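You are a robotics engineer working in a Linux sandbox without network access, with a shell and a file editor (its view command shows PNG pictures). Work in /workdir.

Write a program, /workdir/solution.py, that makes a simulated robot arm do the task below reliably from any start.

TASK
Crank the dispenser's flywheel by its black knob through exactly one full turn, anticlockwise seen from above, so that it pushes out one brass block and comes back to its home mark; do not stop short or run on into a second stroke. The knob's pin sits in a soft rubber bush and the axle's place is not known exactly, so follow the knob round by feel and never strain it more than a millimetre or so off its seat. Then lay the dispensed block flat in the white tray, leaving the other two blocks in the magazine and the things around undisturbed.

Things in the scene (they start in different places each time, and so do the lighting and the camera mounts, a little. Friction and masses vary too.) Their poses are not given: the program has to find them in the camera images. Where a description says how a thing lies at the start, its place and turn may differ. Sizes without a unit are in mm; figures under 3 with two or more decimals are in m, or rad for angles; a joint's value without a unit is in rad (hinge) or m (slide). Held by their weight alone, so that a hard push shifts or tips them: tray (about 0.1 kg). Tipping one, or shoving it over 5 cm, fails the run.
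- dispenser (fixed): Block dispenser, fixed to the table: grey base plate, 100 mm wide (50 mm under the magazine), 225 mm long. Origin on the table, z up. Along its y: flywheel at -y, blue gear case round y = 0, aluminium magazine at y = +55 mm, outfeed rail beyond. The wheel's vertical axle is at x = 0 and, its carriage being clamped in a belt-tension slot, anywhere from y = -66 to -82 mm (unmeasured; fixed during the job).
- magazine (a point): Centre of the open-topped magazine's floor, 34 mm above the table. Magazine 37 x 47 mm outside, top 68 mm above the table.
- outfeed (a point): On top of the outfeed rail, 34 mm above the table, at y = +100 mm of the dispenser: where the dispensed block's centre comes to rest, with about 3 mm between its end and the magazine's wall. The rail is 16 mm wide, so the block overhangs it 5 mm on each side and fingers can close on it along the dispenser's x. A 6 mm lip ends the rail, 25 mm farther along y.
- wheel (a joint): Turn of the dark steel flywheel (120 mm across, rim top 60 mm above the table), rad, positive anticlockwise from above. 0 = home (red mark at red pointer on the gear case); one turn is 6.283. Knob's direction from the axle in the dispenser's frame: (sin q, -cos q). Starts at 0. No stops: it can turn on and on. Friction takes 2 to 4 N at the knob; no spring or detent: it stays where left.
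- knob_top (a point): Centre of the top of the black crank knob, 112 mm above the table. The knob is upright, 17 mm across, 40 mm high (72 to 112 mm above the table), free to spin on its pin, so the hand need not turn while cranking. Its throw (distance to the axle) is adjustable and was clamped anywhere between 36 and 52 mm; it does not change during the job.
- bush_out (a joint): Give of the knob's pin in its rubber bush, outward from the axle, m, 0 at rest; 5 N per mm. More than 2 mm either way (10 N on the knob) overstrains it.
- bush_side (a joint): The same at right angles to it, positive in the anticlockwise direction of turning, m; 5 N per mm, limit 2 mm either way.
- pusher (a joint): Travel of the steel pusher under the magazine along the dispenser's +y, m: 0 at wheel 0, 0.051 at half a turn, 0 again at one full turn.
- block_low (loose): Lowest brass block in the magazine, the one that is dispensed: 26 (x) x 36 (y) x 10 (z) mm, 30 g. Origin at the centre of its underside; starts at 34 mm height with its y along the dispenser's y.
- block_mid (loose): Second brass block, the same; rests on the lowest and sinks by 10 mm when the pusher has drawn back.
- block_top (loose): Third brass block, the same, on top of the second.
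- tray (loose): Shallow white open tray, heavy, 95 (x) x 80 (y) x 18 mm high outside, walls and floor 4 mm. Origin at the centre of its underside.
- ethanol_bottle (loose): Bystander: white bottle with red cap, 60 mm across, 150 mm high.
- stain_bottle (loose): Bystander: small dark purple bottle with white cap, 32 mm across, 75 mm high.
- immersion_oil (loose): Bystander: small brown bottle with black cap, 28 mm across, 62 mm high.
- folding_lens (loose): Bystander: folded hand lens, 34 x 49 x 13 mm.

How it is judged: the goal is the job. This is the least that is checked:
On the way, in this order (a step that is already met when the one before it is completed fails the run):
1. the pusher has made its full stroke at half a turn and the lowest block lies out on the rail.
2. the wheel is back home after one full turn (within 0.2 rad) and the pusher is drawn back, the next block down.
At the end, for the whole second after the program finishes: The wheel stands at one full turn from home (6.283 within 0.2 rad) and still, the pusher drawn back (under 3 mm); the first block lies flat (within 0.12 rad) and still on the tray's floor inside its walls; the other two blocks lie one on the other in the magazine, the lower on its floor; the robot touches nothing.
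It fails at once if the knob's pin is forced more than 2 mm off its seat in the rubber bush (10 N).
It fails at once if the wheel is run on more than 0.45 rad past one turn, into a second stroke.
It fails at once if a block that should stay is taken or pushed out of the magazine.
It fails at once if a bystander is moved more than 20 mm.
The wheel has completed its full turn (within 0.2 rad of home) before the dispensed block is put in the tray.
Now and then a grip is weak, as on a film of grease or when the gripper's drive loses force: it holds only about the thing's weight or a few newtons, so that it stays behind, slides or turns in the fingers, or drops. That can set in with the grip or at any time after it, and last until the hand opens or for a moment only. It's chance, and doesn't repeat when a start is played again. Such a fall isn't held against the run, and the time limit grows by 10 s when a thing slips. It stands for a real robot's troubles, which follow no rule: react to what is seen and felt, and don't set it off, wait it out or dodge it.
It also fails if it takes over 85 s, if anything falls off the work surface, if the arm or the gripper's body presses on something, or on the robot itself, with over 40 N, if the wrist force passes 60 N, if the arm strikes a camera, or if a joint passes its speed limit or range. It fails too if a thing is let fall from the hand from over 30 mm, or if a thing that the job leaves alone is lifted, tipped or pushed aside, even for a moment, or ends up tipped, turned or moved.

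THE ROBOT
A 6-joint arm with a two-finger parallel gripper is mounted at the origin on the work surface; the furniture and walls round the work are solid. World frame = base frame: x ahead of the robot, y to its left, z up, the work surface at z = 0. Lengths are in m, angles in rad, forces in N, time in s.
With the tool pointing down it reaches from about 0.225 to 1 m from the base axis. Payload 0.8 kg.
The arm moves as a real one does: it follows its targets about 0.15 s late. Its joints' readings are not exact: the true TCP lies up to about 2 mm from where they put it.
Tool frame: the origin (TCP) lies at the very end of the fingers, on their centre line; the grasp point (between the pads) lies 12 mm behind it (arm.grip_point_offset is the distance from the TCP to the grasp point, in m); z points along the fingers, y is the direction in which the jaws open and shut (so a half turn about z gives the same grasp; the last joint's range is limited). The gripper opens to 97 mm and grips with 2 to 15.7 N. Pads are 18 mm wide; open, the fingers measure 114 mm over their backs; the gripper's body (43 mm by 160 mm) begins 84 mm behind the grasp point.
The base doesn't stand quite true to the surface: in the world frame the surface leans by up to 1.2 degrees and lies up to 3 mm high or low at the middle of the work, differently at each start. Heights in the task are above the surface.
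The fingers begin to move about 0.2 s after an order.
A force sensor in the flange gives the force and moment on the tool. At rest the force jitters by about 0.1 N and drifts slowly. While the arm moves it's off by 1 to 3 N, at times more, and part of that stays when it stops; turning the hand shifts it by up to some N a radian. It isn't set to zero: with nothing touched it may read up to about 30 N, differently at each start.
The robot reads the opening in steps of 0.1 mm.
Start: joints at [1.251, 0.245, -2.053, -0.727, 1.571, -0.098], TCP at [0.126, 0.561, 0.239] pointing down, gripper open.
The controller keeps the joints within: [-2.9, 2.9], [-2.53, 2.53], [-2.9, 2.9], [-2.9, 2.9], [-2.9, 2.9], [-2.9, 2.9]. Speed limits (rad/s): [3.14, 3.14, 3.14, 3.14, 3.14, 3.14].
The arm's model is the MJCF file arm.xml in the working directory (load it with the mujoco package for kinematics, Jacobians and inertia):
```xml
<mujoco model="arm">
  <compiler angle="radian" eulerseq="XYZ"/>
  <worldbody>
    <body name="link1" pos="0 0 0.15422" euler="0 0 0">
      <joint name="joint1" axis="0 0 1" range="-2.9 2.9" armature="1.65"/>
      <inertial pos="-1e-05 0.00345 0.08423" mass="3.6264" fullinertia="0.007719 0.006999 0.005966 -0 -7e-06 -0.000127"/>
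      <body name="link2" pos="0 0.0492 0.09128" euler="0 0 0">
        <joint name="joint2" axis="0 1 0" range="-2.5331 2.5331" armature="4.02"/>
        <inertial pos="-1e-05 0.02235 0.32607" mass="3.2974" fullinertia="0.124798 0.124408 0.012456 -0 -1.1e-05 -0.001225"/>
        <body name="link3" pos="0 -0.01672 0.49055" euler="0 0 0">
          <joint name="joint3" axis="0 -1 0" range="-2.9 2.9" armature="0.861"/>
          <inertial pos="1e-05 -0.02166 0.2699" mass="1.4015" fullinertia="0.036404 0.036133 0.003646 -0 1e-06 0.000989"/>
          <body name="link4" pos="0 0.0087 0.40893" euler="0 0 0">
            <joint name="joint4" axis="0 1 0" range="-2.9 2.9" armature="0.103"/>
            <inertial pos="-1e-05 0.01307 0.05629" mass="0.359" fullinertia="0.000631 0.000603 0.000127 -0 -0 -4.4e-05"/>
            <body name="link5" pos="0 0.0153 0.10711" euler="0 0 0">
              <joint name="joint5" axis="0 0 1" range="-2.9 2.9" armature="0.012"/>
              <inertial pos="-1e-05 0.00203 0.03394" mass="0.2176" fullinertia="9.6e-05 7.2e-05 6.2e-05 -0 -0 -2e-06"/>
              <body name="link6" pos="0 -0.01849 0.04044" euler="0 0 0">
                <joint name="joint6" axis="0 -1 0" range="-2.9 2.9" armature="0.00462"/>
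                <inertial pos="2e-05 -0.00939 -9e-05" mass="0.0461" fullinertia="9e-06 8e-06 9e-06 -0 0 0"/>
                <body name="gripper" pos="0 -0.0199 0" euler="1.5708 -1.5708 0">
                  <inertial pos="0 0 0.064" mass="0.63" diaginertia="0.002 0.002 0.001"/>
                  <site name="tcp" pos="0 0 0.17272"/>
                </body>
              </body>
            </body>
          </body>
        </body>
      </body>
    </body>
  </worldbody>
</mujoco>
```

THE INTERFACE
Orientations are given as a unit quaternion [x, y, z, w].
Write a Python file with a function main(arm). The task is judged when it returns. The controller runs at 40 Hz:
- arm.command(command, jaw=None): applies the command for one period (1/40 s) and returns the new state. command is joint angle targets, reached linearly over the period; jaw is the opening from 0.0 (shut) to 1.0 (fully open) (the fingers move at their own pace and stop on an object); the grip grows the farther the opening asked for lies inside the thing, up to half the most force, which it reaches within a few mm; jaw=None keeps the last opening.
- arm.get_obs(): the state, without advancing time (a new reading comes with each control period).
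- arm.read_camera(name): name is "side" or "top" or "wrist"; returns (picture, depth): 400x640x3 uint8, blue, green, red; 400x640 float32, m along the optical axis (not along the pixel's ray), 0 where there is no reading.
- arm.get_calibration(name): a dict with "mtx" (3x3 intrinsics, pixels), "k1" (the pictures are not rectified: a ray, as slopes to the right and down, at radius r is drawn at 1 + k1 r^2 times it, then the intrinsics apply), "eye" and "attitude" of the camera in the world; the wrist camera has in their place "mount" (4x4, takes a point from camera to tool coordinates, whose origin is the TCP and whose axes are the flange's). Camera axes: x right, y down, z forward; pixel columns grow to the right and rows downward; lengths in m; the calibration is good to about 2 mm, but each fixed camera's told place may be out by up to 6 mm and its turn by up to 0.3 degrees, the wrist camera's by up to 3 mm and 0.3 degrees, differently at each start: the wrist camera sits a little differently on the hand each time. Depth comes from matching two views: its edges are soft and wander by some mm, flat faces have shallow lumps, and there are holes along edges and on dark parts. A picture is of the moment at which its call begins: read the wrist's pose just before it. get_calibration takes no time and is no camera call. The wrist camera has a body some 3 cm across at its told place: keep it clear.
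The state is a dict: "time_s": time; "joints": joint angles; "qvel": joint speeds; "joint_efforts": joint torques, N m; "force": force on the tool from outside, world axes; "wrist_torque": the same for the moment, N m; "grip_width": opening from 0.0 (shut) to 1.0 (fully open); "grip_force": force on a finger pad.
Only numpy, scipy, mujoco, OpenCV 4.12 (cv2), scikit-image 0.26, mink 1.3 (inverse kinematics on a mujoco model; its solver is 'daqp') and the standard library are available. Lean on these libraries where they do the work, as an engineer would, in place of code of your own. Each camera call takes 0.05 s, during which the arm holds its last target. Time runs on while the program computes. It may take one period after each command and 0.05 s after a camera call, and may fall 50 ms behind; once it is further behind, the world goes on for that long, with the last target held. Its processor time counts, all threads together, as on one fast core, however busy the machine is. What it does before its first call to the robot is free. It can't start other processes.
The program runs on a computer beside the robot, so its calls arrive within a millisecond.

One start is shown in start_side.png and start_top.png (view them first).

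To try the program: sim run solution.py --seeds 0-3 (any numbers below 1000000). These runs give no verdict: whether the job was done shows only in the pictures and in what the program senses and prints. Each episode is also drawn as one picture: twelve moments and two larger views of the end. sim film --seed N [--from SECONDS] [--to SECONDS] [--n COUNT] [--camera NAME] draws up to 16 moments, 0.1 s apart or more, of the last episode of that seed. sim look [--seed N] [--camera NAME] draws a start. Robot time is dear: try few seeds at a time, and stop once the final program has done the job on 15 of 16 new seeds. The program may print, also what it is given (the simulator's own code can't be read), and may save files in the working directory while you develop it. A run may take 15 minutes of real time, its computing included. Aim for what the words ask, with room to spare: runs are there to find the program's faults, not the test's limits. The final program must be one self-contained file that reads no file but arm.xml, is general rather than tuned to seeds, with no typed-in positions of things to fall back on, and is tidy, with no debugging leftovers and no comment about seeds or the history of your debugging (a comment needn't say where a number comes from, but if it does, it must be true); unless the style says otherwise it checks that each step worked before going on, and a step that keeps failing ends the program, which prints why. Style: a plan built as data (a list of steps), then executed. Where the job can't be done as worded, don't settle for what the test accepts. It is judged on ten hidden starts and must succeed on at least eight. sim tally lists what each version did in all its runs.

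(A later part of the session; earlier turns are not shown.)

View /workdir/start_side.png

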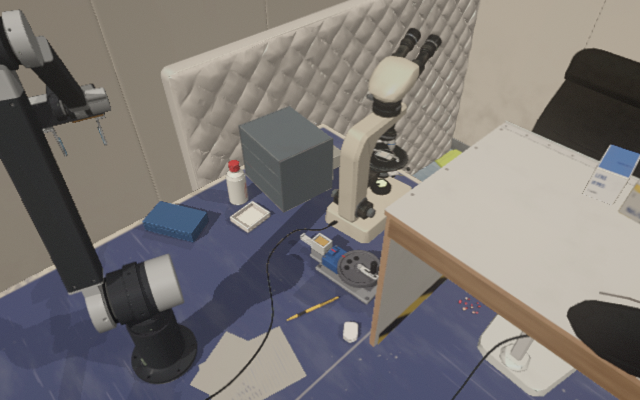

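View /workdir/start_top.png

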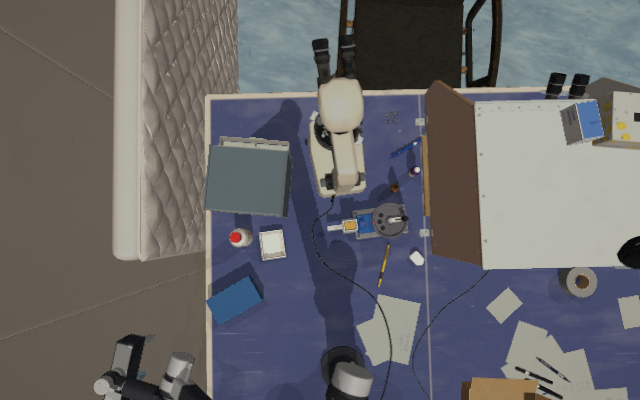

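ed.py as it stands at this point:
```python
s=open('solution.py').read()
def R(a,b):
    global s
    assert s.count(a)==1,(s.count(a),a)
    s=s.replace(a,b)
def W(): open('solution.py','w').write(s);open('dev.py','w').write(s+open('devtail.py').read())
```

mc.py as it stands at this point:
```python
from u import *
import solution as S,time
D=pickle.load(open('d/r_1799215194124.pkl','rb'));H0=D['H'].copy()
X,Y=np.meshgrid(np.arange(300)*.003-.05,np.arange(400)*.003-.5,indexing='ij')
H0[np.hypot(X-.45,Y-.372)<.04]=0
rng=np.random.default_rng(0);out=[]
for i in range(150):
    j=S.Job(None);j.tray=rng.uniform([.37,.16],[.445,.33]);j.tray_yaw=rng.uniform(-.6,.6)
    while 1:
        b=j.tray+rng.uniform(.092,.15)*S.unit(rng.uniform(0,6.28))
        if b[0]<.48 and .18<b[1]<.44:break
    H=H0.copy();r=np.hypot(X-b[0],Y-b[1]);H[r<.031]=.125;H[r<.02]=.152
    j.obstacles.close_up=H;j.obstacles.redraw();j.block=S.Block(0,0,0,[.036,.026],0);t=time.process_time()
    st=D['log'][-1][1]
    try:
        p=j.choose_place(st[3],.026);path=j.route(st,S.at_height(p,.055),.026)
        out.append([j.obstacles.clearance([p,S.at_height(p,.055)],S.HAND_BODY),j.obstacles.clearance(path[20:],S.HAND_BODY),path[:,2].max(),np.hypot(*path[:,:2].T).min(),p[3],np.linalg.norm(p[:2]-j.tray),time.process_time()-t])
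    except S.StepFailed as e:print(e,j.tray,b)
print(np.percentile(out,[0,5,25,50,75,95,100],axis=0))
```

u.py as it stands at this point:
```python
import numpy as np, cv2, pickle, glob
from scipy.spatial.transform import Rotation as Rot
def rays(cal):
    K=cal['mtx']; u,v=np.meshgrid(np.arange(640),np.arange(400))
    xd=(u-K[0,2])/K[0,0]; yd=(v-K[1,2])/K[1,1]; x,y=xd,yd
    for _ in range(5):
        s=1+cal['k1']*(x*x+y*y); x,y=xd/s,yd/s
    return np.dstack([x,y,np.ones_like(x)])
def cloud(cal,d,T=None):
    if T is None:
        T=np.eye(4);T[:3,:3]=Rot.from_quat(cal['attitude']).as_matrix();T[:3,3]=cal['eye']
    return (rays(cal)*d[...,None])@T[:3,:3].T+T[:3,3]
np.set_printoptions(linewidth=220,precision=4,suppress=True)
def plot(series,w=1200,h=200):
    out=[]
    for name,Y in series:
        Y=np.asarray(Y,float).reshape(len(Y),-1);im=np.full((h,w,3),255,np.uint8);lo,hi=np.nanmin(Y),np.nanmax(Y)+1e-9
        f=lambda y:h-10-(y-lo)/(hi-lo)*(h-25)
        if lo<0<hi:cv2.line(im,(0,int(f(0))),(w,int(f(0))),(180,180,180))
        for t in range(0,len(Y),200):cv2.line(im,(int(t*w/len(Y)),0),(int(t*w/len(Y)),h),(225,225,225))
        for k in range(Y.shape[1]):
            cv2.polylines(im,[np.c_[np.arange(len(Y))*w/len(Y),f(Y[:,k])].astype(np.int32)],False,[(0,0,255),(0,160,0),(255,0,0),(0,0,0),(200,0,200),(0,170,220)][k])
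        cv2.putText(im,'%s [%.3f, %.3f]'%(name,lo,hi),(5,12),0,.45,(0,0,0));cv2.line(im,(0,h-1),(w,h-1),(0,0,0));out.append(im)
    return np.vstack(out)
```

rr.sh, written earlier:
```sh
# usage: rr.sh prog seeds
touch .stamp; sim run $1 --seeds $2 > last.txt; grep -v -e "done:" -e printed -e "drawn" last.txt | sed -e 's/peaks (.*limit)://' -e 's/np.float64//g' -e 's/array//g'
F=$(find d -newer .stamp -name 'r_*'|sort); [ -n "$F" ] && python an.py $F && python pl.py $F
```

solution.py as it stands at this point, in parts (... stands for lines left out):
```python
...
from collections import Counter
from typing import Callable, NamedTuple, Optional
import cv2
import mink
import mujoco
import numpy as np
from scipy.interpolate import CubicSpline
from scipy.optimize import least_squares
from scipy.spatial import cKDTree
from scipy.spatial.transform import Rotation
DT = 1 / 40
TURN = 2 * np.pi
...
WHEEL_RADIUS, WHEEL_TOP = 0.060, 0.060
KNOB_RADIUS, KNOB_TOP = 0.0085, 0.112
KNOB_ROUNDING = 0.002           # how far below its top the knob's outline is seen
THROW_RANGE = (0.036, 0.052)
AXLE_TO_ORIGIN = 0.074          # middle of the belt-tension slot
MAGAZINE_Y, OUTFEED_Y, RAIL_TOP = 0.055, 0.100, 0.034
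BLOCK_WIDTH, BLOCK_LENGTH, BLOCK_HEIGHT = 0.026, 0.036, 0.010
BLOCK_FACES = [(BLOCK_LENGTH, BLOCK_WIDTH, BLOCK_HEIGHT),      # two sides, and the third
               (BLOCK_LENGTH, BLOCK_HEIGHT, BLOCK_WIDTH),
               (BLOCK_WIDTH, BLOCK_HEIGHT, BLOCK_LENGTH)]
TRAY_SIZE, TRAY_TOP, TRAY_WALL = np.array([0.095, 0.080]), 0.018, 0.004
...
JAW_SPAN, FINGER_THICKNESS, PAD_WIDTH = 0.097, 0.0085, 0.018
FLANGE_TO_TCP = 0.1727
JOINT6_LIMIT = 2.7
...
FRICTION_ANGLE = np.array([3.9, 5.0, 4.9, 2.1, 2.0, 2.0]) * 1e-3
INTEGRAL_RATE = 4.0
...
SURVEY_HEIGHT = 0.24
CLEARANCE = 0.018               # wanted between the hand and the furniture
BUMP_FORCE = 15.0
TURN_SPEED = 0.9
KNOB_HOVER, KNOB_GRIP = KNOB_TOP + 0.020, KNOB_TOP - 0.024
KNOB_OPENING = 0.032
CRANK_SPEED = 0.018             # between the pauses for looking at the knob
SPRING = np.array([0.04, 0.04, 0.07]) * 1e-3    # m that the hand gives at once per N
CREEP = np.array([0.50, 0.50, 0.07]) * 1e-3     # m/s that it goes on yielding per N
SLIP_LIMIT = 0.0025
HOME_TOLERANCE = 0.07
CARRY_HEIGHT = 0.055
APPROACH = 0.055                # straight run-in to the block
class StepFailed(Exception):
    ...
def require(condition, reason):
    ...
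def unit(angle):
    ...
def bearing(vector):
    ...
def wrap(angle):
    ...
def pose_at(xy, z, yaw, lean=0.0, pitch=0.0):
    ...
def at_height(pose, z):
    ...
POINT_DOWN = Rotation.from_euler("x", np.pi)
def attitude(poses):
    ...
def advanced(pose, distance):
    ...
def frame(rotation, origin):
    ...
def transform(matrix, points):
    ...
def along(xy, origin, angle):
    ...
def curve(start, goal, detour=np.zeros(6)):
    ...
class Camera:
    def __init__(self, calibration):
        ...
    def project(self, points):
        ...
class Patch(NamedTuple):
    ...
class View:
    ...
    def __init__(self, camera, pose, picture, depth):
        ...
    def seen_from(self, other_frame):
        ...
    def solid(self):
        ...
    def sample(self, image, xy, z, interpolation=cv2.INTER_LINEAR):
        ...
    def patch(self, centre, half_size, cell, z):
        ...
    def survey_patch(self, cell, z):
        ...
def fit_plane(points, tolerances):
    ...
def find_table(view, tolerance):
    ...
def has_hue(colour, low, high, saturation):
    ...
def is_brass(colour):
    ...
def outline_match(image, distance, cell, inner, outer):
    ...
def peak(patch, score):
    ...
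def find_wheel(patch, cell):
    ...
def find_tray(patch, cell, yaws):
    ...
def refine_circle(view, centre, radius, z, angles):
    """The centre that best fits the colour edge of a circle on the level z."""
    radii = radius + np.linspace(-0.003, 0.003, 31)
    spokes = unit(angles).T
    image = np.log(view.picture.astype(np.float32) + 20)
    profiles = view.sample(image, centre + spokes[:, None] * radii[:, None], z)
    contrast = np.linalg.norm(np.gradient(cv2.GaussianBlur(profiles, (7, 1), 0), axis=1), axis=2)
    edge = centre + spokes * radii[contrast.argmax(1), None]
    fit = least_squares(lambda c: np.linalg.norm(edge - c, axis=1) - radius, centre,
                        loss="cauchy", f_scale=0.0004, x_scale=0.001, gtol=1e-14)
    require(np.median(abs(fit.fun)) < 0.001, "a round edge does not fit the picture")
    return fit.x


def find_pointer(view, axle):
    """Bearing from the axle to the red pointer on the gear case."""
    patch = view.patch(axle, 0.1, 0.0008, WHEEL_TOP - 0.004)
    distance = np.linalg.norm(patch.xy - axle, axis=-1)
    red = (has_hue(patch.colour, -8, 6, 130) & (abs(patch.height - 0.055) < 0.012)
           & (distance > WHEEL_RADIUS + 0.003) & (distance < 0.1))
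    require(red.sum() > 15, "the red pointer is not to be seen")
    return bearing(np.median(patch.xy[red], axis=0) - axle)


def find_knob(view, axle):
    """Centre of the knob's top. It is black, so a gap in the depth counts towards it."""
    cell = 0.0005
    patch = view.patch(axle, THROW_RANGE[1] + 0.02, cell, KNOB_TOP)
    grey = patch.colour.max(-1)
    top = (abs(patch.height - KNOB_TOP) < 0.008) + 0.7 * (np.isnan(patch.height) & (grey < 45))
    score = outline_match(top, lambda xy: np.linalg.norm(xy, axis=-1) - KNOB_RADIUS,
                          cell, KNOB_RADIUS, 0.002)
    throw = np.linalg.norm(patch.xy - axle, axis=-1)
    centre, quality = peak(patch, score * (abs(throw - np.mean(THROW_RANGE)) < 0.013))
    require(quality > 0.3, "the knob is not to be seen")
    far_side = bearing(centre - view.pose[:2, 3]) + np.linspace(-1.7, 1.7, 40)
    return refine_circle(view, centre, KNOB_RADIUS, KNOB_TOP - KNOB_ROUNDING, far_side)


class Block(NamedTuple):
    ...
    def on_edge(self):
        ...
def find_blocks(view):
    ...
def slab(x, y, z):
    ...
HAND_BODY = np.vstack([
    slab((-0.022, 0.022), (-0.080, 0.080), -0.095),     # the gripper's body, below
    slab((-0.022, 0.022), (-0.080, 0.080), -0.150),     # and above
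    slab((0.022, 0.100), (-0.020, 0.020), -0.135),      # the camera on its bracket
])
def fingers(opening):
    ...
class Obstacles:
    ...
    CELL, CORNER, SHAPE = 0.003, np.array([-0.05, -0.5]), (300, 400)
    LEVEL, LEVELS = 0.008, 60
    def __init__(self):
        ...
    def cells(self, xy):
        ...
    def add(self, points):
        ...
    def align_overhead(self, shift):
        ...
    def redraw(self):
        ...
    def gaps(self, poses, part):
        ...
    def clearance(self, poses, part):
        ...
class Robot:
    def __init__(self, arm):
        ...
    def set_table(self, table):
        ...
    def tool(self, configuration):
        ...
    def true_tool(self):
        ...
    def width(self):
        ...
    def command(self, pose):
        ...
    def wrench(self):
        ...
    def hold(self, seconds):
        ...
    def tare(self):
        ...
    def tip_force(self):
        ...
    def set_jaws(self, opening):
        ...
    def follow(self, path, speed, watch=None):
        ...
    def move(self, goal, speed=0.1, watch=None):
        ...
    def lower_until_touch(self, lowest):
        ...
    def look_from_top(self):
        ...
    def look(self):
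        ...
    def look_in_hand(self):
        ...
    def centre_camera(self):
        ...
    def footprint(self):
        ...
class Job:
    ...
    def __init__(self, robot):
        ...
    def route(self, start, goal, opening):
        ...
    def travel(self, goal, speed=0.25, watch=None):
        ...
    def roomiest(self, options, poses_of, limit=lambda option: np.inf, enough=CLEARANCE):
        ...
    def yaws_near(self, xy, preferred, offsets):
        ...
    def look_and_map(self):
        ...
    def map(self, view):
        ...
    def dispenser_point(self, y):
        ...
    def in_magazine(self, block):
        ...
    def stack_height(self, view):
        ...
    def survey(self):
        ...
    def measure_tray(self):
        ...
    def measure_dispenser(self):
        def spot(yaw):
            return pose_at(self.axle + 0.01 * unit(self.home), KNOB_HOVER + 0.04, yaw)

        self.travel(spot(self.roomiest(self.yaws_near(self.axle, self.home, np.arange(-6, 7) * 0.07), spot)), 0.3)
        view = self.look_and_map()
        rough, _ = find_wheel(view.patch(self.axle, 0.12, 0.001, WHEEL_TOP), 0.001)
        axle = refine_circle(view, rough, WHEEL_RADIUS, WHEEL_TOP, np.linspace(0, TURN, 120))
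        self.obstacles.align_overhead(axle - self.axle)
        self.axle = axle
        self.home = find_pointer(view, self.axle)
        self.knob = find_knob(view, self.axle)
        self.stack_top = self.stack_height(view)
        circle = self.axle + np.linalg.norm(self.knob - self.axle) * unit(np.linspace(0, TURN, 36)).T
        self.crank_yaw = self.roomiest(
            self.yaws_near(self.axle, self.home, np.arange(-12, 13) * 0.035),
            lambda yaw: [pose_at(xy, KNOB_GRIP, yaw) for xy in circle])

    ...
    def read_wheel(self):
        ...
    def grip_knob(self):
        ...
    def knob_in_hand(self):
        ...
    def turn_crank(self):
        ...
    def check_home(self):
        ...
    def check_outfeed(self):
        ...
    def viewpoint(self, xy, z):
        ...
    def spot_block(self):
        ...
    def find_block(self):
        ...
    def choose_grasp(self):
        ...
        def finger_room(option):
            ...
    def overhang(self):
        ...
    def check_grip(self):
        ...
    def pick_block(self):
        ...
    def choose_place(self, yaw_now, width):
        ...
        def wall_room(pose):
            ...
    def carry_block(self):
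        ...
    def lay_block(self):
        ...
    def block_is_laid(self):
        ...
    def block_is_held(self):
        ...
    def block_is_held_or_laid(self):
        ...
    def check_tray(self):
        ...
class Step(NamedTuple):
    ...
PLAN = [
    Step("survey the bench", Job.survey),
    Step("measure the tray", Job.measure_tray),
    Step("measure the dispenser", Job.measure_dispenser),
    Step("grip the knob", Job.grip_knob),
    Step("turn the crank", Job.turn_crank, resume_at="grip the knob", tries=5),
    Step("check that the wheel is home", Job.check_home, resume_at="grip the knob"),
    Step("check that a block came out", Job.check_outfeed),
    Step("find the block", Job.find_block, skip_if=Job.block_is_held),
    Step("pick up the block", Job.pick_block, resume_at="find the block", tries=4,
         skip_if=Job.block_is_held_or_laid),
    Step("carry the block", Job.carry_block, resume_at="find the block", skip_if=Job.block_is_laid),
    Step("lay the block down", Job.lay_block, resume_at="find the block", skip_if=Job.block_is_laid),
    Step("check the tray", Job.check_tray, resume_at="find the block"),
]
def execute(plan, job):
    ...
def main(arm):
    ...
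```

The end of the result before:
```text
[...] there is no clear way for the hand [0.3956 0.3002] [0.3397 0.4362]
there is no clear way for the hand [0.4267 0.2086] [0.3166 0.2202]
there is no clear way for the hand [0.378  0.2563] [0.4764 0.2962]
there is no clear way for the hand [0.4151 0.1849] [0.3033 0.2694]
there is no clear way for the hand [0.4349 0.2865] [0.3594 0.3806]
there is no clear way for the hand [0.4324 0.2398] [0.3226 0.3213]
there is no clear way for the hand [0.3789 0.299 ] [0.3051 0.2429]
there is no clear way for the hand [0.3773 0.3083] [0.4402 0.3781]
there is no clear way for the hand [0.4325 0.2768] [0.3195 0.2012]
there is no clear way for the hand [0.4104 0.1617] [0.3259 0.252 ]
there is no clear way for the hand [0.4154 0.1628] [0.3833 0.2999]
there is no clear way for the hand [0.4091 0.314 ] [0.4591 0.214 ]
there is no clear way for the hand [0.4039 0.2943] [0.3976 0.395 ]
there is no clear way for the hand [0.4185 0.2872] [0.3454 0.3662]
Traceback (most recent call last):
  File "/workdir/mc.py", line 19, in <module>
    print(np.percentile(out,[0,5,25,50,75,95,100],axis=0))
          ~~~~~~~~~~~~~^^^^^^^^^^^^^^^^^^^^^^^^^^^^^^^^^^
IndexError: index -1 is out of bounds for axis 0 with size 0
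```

```bash
cd /workdir; python - <<'E'
from ed import *
R('''                spare, least = np.inf, np.inf
''','''                under_way = from_ends.min(1) > 0.015
                spare, least = np.inf, np.inf
''')
R('''                    spare, least = min(spare, (gaps - wanted).min()), min(least, gaps.min())
''','''                    spare = min(spare, (gaps - wanted).min())
                    least = min(least, gaps[under_way].min(initial=np.inf))
''')
R('''        robot.move(at_height(grasp, max(grasp[2] + 0.025, CARRY_HEIGHT + self.overhang())), 0.05, self.check_grip)
''','''        off_magazine = 0.005 * unit(bearing(grasp[:2] - self.dispenser_point(MAGAZINE_Y)))
        height = max(grasp[2] + 0.025, CARRY_HEIGHT + self.overhang())
        robot.move(pose_at(grasp[:2] + off_magazine, height, *grasp[3:]), 0.05, self.check_grip)
''')
W()
E
OMP_NUM_THREADS=1 python mc.py | tail -20
```

```text
[[ 0.012   0.012   0.0603  0.4093 -2.327   0.      0.0175]
 [ 0.0186  0.0186  0.0603  0.4233 -0.3938  0.      0.0196]
 [ 0.021   0.021   0.0603  0.4352  1.2562  0.      0.0218]
 [ 0.0228  0.024   0.0603  0.4424  1.4062  0.      0.0337]
 [ 0.027   0.03    0.2576  0.4605  1.8562  0.      0.0859]
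 [ 0.0357  0.0384  0.2576  0.4836  2.7562  0.007   0.1568]
 [ 0.0455  0.0564  0.2576  0.499   2.9062  0.014   0.2092]]
```

```bash
cd /workdir; cat >> mc.py <<'E'
print(np.histogram(np.array(out)[:,2],[0,.07,.1,.13,.2,.3])[0])
E
sed 's/^    except S/        if path[:,2].max()>.2 and i<40:print(j.tray,b,p[3],[(j.obstacles.gaps(S.curve(st,S.at_height(p,.055),S.pose_at([-.025,0],.03,0)),q)[::5]*1e3).astype(int) for q in (S.HAND_BODY,S.fingers(.026))])\n&/' mc.py > mc2.py; OMP_NUM_THREADS=1 python mc2.py
```

```text
[0.4448 0.3267] [0.3956 0.2067] 2.7561932640359332 [array([12, 20, 30, 39, 65, 19,  0,  0, 12, 27, 35, 19, 29]), array([10, 15, 35, 66, 96, 60, 34,  3,  0, 23, 49, 70, 67])]
[0.4064 0.3112] [0.3048 0.2624] 1.2561932640359332 [array([12, 20, 30, 47, 45, 51, 29, 14, 27, 35, 40, 28, 33]), array([ 10,  15,  32,  71, 109,  80,  61,  67,  61,  48,  44,  54,  60])]
[0.3763 0.3015] [0.4517 0.2272] 1.556193264035933 [array([12, 20, 33, 52, 62, 60, 31, 34, 49, 60, 68, 24, 30]), array([ 10,  15,  32,  68, 113,  87,  50,  19,   8,  23,  40,  52,  54])]
[0.4165 0.3292] [0.422  0.2106] 1.4061932640359331 [array([12, 20, 31, 46, 45, 50, 14,  8, 20, 28, 32, 32, 27]), array([ 10,  15,  32,  70, 101,  60,  15,   0,   0,  20,  50,  68,  76])]
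[0.4425 0.2556] [0.3492 0.1997] 2.9061932640359327 [array([12, 20, 30, 39, 55, 43, 12,  3, 17, 30, 41, 30, 37]), array([10, 15, 30, 54, 97, 82, 61, 48, 43, 39, 40, 47, 58])]
[0.4145 0.3042] [0.456  0.2193] 1.4061932640359331 [array([12, 20, 30, 45, 49, 51, 25,  9, 20, 29, 32, 28, 27]), array([ 10,  15,  32,  68, 108,  78,  41,   3,   0,   4,  26,  41,  46])]
[0.4347 0.3098] [0.3863 0.2221] 0.8061932640359334 [array([12, 20, 30, 43, 35, 27, 34, 12, 12, 20, 25, 24, 17]), array([ 10,  15,  32,  70, 105,  78,  42,   8,   0,  12,  31,  44,  53])]
[0.4095 0.249 ] [0.2751 0.1846] 1.4061932640359336 [array([12, 20, 30, 45, 56, 55, 51, 23, 19, 28, 32, 32, 27]), array([ 10,  12,  27,  59, 107,  98,  77,  68,  75,  82,  83,  88,  86])]
[0.4442 0.1911] [0.3067 0.2076] 2.9061932640359336 [array([12, 20, 30, 39, 47, 67, 38, 19,  9, 25, 32, 39, 35]), array([ 10,  12,  24,  45,  93, 105,  86,  71,  58,  58,  62,  62,  57])]
[0.4358 0.1748] [0.3678 0.2548] 2.9061932640359327 [array([12, 20, 30, 39, 50, 74, 47, 31, 16, 30, 41, 41, 43]), array([ 10,  12,  24,  43,  95, 110,  92,  82,  70,  66,  61,  54,  55])]
[0.4435 0.3256] [0.3201 0.2671] 2.4561932640359334 [array([12, 20, 30, 39, 61, 27,  0,  0,  6, 15, 22, 24, 20]), array([10, 15, 35, 67, 99, 62, 42, 44, 54, 63, 65, 68, 63])]
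[[ 0.012   0.012   0.0603  0.4093 -2.327   0.      0.0171]
 [ 0.0186  0.0186  0.0603  0.4233 -0.3938  0.      0.018 ]
 [ 0.021   0.021   0.0603  0.4352  1.2562  0.      0.0205]
 [ 0.0228  0.024   0.0603  0.4424  1.4062  0.      0.0313]
 [ 0.027   0.03    0.2576  0.4605  1.8562  0.      0.0796]
 [ 0.0357  0.0384  0.2576  0.4836  2.7562  0.007   0.1501]
 [ 0.0455  0.0564  0.2576  0.499   2.9062  0.014   0.2038]]
[90  9  4  3 44]
```

```bash
cd /workdir; python - <<'E'
from ed import *
R("for pull in (0, 0.025, 0.05, 0.09):","for pull in (0, 0.015, 0.03, 0.05, 0.08, 0.12):")
R("for rise in (0, 0.03, 0.06, 0.12, 0.2):","for rise in (0, 0.03, 0.06, 0.1, 0.15, 0.2):")
W()
E
OMP_NUM_THREADS=1 python mc.py | tail; sim run dev.py --seeds 4 | grep -v done:;  bash rr.sh dev.py 18-23
```

```text
[[ 0.012   0.012   0.0603  0.4093 -2.327   0.      0.0174]
 [ 0.0186  0.0186  0.0603  0.4257 -0.3938  0.      0.019 ]
 [ 0.021   0.0198  0.0603  0.4361  1.2562  0.      0.0225]
 [ 0.0228  0.024   0.0603  0.4417  1.4062  0.      0.0283]
 [ 0.027   0.027   0.1477  0.4511  1.8562  0.      0.0751]
 [ 0.0357  0.036   0.2076  0.472   2.7562  0.007   0.1577]
 [ 0.0455  0.0564  0.2576  0.4916  2.9062  0.014   0.2274]]
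[101   8   3  26  12]
seed 4: ran (49.13 s, 0.48 s of it while the program computed)
  peaks (forces smoothed over 0.04 s; joint_speed as a share of its limit): {'wrist_N': 5.58, 'joint_speed': 0.47}
  printed:
    The wheel is home and the block lies in the tray.
    axle [ 0.4838 -0.186 ] home 1.40564764938027 knob [ 0.4763 -0.2322] turned 6.288312020238301 yaw 1.40564764938027 tray [0.432  0.2705] Block(xy=array([0.4258, 0.2653]), top=np.float64(0.014776564163294868), yaw=np.float64(2.1697073006498186), size=array([0.0354, 0.0249]), tilt=np.float64(0.0030043958723904598)) ['measure_dispenser 90', 'measure_dispenser 45', 'viewpoint 25', 'choose_grasp 12', '[ 0.512 -0.022  0.035  1.407 -0.2    0.     0.039]', 'choose_place 18']
    d/r_1799215614606.pkl
seed 4 drawn, picture: /workdir/pics/film_17_4.png
1 run
seed 18: ran (43.53 s, 0.33 s of it while the program computed)
   {'wrist_N': 5.29, 'joint_speed': 0.37}
    The wheel is home and the block lies in the tray.
    axle [ 0.4176 -0.1762] home 1.4056476493802699 knob [ 0.411 -0.213] turned 6.271038618120298 yaw 1.4056476493802694 tray [0.421  0.2285] Block(xy=([0.4138, 0.2288]), top=(0.01495628811616933), yaw=(1.4238405678412887), size=([0.0361, 0.0253]), tilt=(0.002353169643280685)) ['measure_dispenser 111', 'measure_dispenser 64', 'viewpoint 75', 'choose_grasp 57', '[ 0.446 -0.008  0.036  1.407  0.     0.     0.04 ]', 'choose_place 21']
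    d/r_1799215755738.pkl
seed 19: ran (44.34 s, 0.32 s of it while the program computed)
   {'wrist_N': 5.04, 'joint_speed': 0.38}
    The wheel is home and the block lies in the tray.
    axle [ 0.4415 -0.1273] home 1.39505803010953 knob [ 0.4347 -0.1635] turned 6.2729519130936815 yaw 1.3950580301095301 tray [0.4075 0.3565] Block(xy=([0.4077, 0.3572]), top=(0.014357687708871346), yaw=(1.400819004956153), size=([0.0353, 0.0256]), tilt=(0.0024667524597391734)) ['measure_dispenser 102', 'measure_dispenser 67', 'viewpoint 42', 'choose_grasp 37', '[0.472 0.044 0.036 1.397 0.    0.    0.039]', 'choose_place 35']
    d/r_1799215758600.pkl
seed 20: ran (47.0 s, 0.38 s of it while the program computed)
   {'wrist_N': 6.83, 'joint_speed': 0.42}
    The wheel is home and the block lies in the tray.
    axle [ 0.4695 -0.1931] home 1.5750698050532461 knob [ 0.4695 -0.2346] turned 6.279517522921636 yaw 1.575069805053246 tray [0.372 0.241] Block(xy=([0.3722, 0.2418]), top=(0.014682239982477432), yaw=(1.5774130649559015), size=([0.0361, 0.025 ]), tilt=(0.000919880788763007)) ['measure_dispenser 108', 'measure_dispenser 54', 'viewpoint 46', 'choose_grasp 36', '[ 0.468 -0.011  0.035  1.587  0.     0.     0.039]', 'choose_place 50']
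    d/r_1799215727191.pkl
seed 21: ran (46.5 s, 0.23 s of it while the program computed)
   {'wrist_N': 8.67, 'joint_speed': 0.37}
    The wheel is home and the block lies in the tray.
    axle [ 0.4639 -0.209 ] home 1.4027533014567335 knob [ 0.4566 -0.2499] turned 6.274358643955458 yaw 1.402753301456734 tray [0.3635 0.226 ] Block(xy=([0.3633, 0.2266]), top=(0.014351378780849276), yaw=(1.3903372023797649), size=([0.0353, 0.0249]), tilt=(0.003136646697741371)) ['measure_dispenser 78', 'measure_dispenser 27', 'viewpoint 51', 'choose_grasp 12', '[ 0.494 -0.033  0.035  1.387  0.     0.     0.039]', 'choose_place 71']
    d/r_1799215722503.pkl
seed 22: ran (46.0 s, 0.28 s of it while the program computed)
   {'wrist_N': 7.73, 'joint_speed': 0.43}
    The wheel is home and the block lies in the tray.
    axle [ 0.4753 -0.1942] home 1.6402496527902188 knob [ 0.4781 -0.2364] turned 6.280239444559742 yaw 1.6402496527902195 tray [0.432  0.2585] Block(xy=([0.4285, 0.2569]), top=(0.015192138374019023), yaw=(2.386833492743434), size=([0.0368, 0.025 ]), tilt=(0.0040684379695667015)) ['measure_dispenser 100', 'measure_dispenser 48', 'viewpoint 53', 'choose_grasp 42', '[ 0.464 -0.014  0.037  1.626  0.     0.     0.039]', 'choose_place 22']
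    d/r_1799215826252.pkl
seed 23: ran (43.73 s, 0.35 s of it while the program computed)
   {'wrist_N': 8.38, 'joint_speed': 0.38}
    The wheel is home and the block lies in the tray.
    axle [ 0.4813 -0.2007] home 1.424784069083621 knob [ 0.4755 -0.2361] turned 6.268561437773139 yaw 1.4247840690836209 tray [0.3505 0.244 ] Block(xy=([0.3474, 0.2443]), top=(0.015399710345375118), yaw=(1.4233892951945748), size=([0.0353, 0.025 ]), tilt=(0.005254939156759302)) ['measure_dispenser 84', 'measure_dispenser 42', 'viewpoint 39', 'choose_grasp 12', '[ 0.509 -0.032  0.035  1.412 -0.15   0.     0.039]', 'choose_place 40']
    d/r_1799215817396.pkl
6 run
d/r_1799215722503.pkl r seen 41.5 felt 43.0 centre err [-0.641   1.6256] max rad/tan [2.7496 3.7773] Fz 9.320288550269023 inhand 0 108 6.072121672332287 7.545451633632183 grip 7.849564701318741 16.91271748135874
d/r_1799215727191.pkl r seen 41.5 felt 43.4 centre err [-0.9484  2.003 ] max rad/tan [3.3816 3.6378] Fz 4.873527416111626 inhand 0 112 5.635764449834824 7.2481464594602585 grip 7.8492070734500885 16.91271748135874
d/r_1799215755738.pkl r seen 37.4 felt 37.9 centre err [-0.515   0.4369] max rad/tan [2.7335 4.192 ] Fz 3.7334064851058226 inhand 0 95 6.070645991712809 7.778976112604141 grip 7.850003242492676 16.91271748135874
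d/r_1799215758600.pkl r seen 36.9 felt 36.7 centre err [-0.442  0.092] max rad/tan [2.351  4.2663] Fz 3.768588710919751 inhand 0 92 6.237155757844448 7.841615937650204 grip 7.849586606025696 16.91271748135874
d/r_1799215817396.pkl r seen 35.9 felt 36.2 centre err [-0.2586  0.4192] max rad/tan [2.383  4.4923] Fz 5.765758920601276 inhand 0 91 6.186139304190874 7.927184924483299 grip 7.849988490343094 16.91271748135874
d/r_1799215826252.pkl r seen 42.3 felt 42.2 centre err [ 0.0884 -0.0191] max rad/tan [2.3775 3.8052] Fz 7.583082107478784 inhand 0 105 6.7768394947052 8.332500234246254 grip 7.849734127521515 16.91271748135874
d/r_1799215722503.pkl touch t 43.3 z 5.3 w 26.1 [-0.6 -0.4 -0.2  4.7  3.9  3.1 -0.6 -0.5 -0.6 -1.1 -1.1]
d/r_1799215727191.pkl touch t 43.8 z 5.6 w 26.1 [-0.2 -0.3  2.   6.   5.2  6.3 -0.2  0.5  0.2  0.3 -0.3]
d/r_1799215755738.pkl touch t 40.3 z 5.9 w 26.1 [-0.2 -0.2  1.   4.7  4.5  3.  -0.8 -0.3 -1.  -1.  -1.3]
d/r_1799215758600.pkl touch t 41.1 z 5.5 w 26.1 [0.4 0.6 3.  5.4 5.1 4.  0.1 0.3 0.3 0.2 0.4]
d/r_1799215817396.pkl touch t 40.5 z 3.2 w 26.1 [1.  1.4 1.2 7.1 6.9 8.2 7.3 8.4 8.3 8.3 8.5]
d/r_1799215826252.pkl touch t 42.8 z 6.4 w 26.1 [-0.7 -0.4  1.7  5.8  5.6  5.7  3.5  2.9  4.6  3.8  2.2]
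```

```bash
cd /workdir; cat > kn.py <<'E'
from u import *
import sys,solution as S
R=[]
for f in sys.argv[1:]:
  D=pickle.load(open(f,'rb'));c=S.Camera(D['cal']);I=[]
  for t,T,im,d in D['im'][1:4]:
    v=S.View(c,T,im,d);k=S.find_knob(v,D['axle']);p=v.patch(D['knob'],.02,.000125,.110);print(f,t,np.linalg.norm(k-D['axle']))
    a=np.clip(p.colour*2.5,0,255).astype(np.uint8);b=cv2.applyColorMap(np.clip((np.nan_to_num(p.height)-.07)/.05*255,0,255).astype(np.uint8),cv2.COLORMAP_TURBO)
    for x in (a,b):cv2.circle(x,tuple(((k-D['knob'])/.000125+160).astype(int).tolist()),68,(0,255,0))
    I+=[a,b]
  R.append(np.hstack(I))
cv2.imwrite('m.png',np.vstack(R))
E
python kn.py d/r_1799215722503.pkl d/r_1799215727191.pkl d/r_1799215755738.pkl d/r_1799215826252.pkl
```

View /workdir/m.png

```text
d/r_1799215722503.pkl 4.1917 0.04131859242725717
d/r_1799215722503.pkl 5.425 0.041491165707387374
d/r_1799215722503.pkl 32.275 0.04149994840065508
d/r_1799215727191.pkl 4.2 0.041035883399955016
d/r_1799215727191.pkl 5.3333 0.041581534025689974
d/r_1799215727191.pkl 32.9083 0.04154786767133423
d/r_1799215755738.pkl 4.1917 0.036158818235755036
d/r_1799215755738.pkl 5.4 0.037208563454740766
d/r_1799215755738.pkl 29.65 0.037430694707241544
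d/r_1799215826252.pkl 4.225 0.04062378675703846
d/r_1799215826252.pkl 5.375 0.042207941057382625
d/r_1799215826252.pkl 31.6 0.042282422759518316
```

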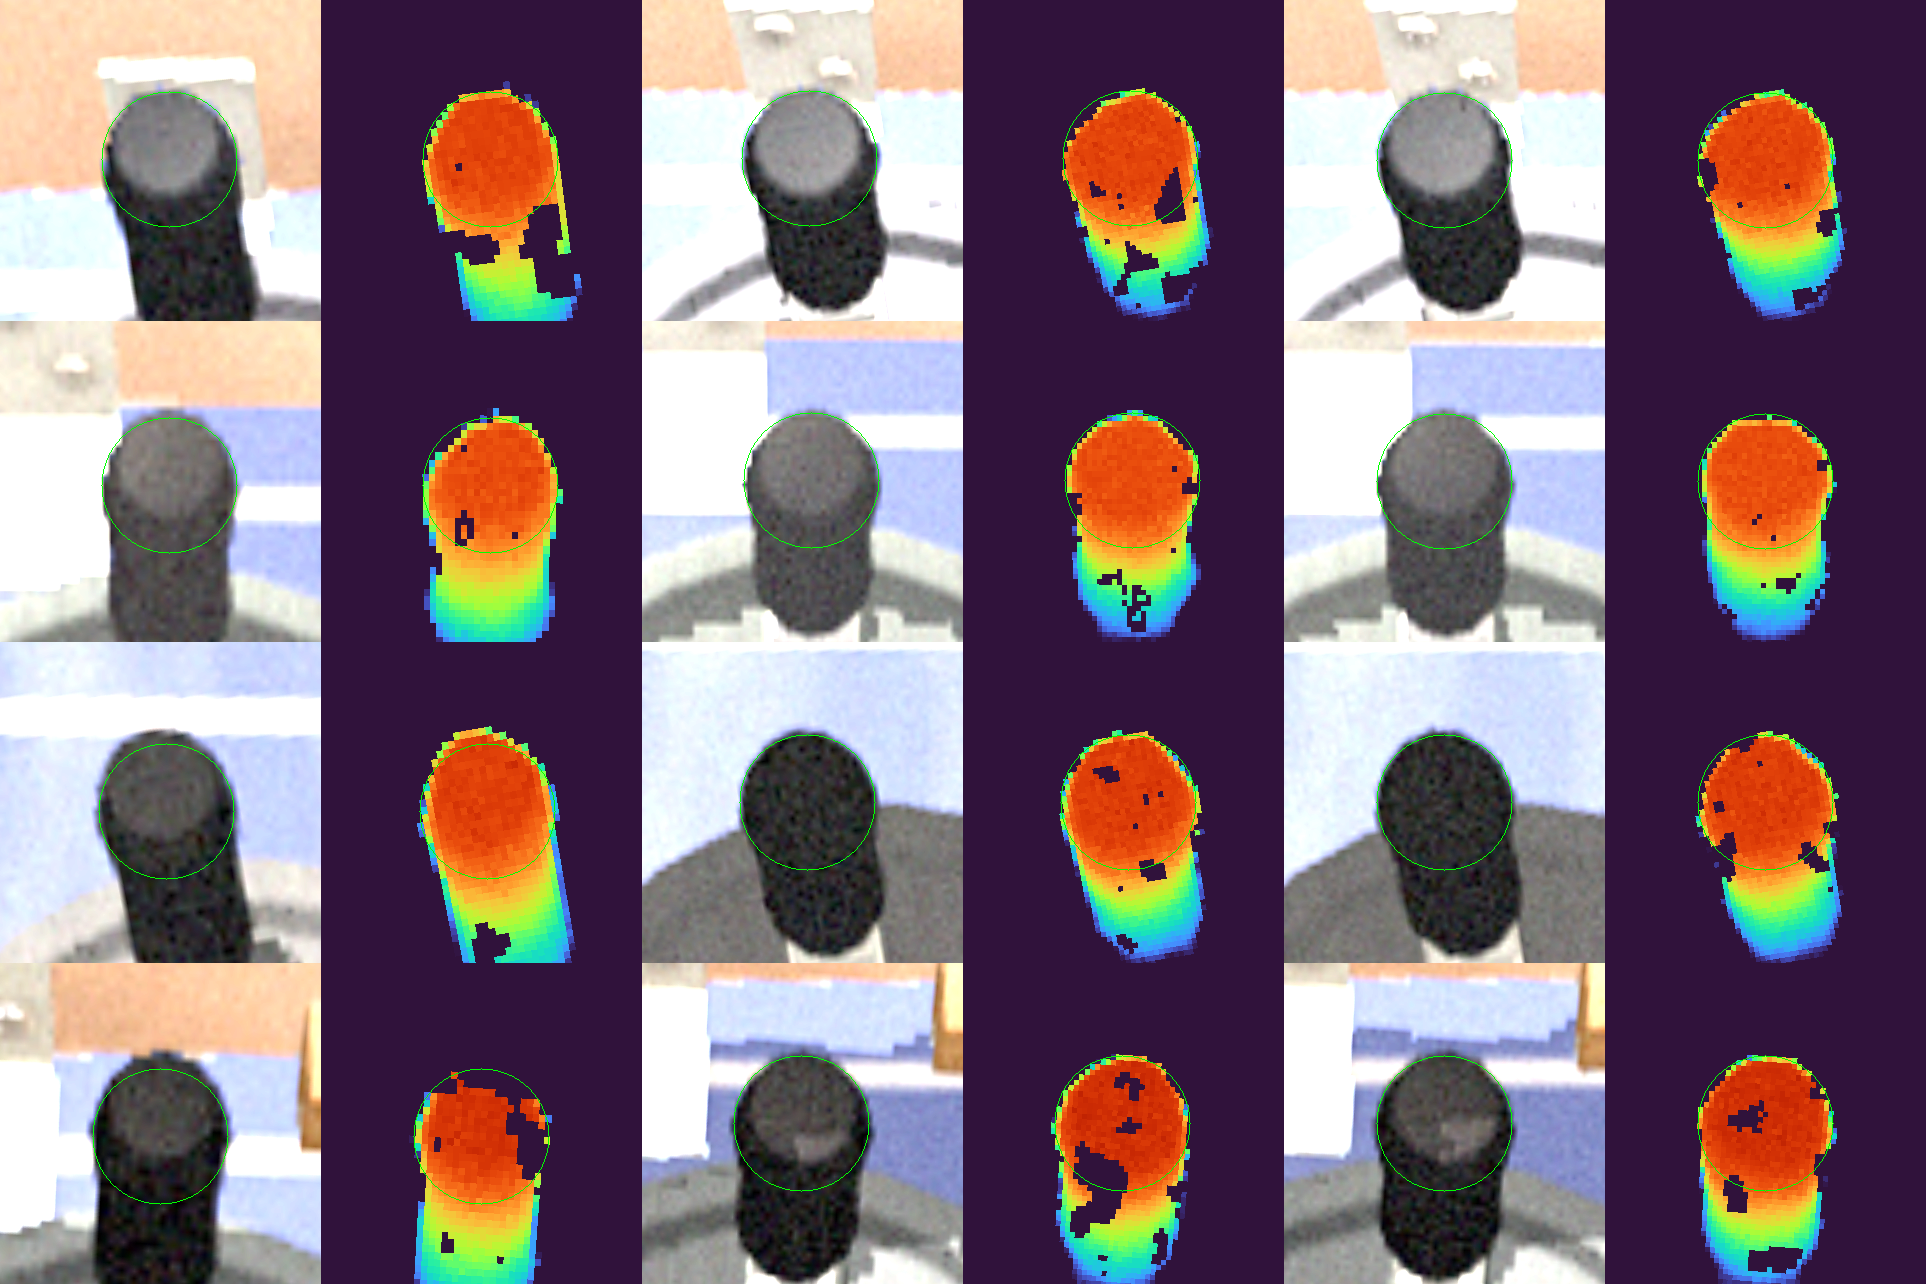

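```bash
cd /workdir; python - <<'E'
from ed import *
R('''    radii = radius + np.linspace(-0.003, 0.003, 31)
''','''    radii = radius + np.linspace(-0.004, 0.004, 41)
''')
R('''    return refine_circle(view, centre, KNOB_RADIUS, KNOB_TOP - KNOB_ROUNDING, far_side)
''','''    heights = patch.height[np.linalg.norm(patch.xy - centre, axis=-1) < KNOB_RADIUS - 0.003]
    heights = heights[abs(heights - KNOB_TOP) < 0.008]
    z = (np.median(heights) if len(heights) else KNOB_TOP) - KNOB_ROUNDING
    for _ in range(2):
        centre = refine_circle(view, centre, KNOB_RADIUS, z, far_side)
    return centre
''')
R('''def find_pointer(''','''def find_axle(view, near):
    patch = view.patch(near, 0.12, 0.001, WHEEL_TOP)
    centre, _ = find_wheel(patch, 0.001)
    rim = abs(np.linalg.norm(patch.xy - centre, axis=-1) - (WHEEL_RADIUS - 0.004)) < 0.0015
    return refine_circle(view, centre, WHEEL_RADIUS, np.nanmedian(patch.height[rim]), np.linspace(0, TURN, 120))


def find_pointer(''')
R('''        rough, _ = find_wheel(view.patch(self.axle, 0.12, 0.001, WHEEL_TOP), 0.001)
        axle = refine_circle(view, rough, WHEEL_RADIUS, WHEEL_TOP, np.linspace(0, TURN, 120))
''','''        axle = find_axle(view, self.axle)
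''')
W()
E
python an.py $(ls d/r_*|tail -17) > felt.txt; python -c "
from u import *
import solution as S
for l in open('felt.txt'):
  w=l.split();D=pickle.load(open(w[0],'rb'));c=S.Camera(D['cal']);V=[S.View(c,*x[1:]) for x in D['im'][1:3]]
  A=[S.find_axle(v,D['axle']) for v in V];K=[S.find_knob(v,D['axle']) for v in V];n=lambda x:np.linalg.norm(x)*1e3;r=float(w[5])
  p=V[1].patch(A[1],.06,.001,.06);rim=abs(np.linalg.norm(p.xy-A[1],axis=-1)-.056)<.0015
  print('old %.1f  far %.1f mixed %.1f near %.1f rim %.1f'%(float(w[3])-r,n(K[0]-A[0])-r,n(K[1]-A[0])-r,n(K[1]-A[1])-r,np.nanmedian(p.height[rim])*1e3))
"
```

```text
old -0.7  far -0.2 mixed -0.3 near -1.4 rim 61.1
old -0.1  far 0.2 mixed -0.2 near -1.2 rim 59.6
old 0.5  far 0.3 mixed 0.0 near -0.3 rim 61.6
old 0.3  far 0.3 mixed 0.1 near -0.1 rim 61.5
old -0.4  far -0.0 mixed -0.3 near -1.5 rim 60.1
old 0.3  far 0.0 mixed -0.1 near -0.4 rim 61.6
old -0.4  far -0.1 mixed -0.5 near -1.2 rim 59.5
old -0.4  far 0.2 mixed -0.6 near -1.0 rim 60.6
old 0.1  far 0.6 mixed 0.2 near -0.7 rim 62.6
old 0.0  far 0.0 mixed 0.0 near -1.2 rim 60.1
old -0.3  far -0.1 mixed -0.3 near -1.5 rim 60.1
old -1.5  far -1.9 mixed -1.6 near -0.8 rim 60.3
old -1.9  far -1.3 mixed -1.5 near -1.8 rim 59.4
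old -0.5  far 0.3 mixed -0.5 near -1.3 rim 60.9
old 0.2  far 0.2 mixed 0.0 near -0.6 rim 61.7
old -0.3  far 0.1 mixed -0.3 near -0.8 rim 60.1
old 0.1  far 0.2 mixed -0.2 near -1.1 rim 62.1
```

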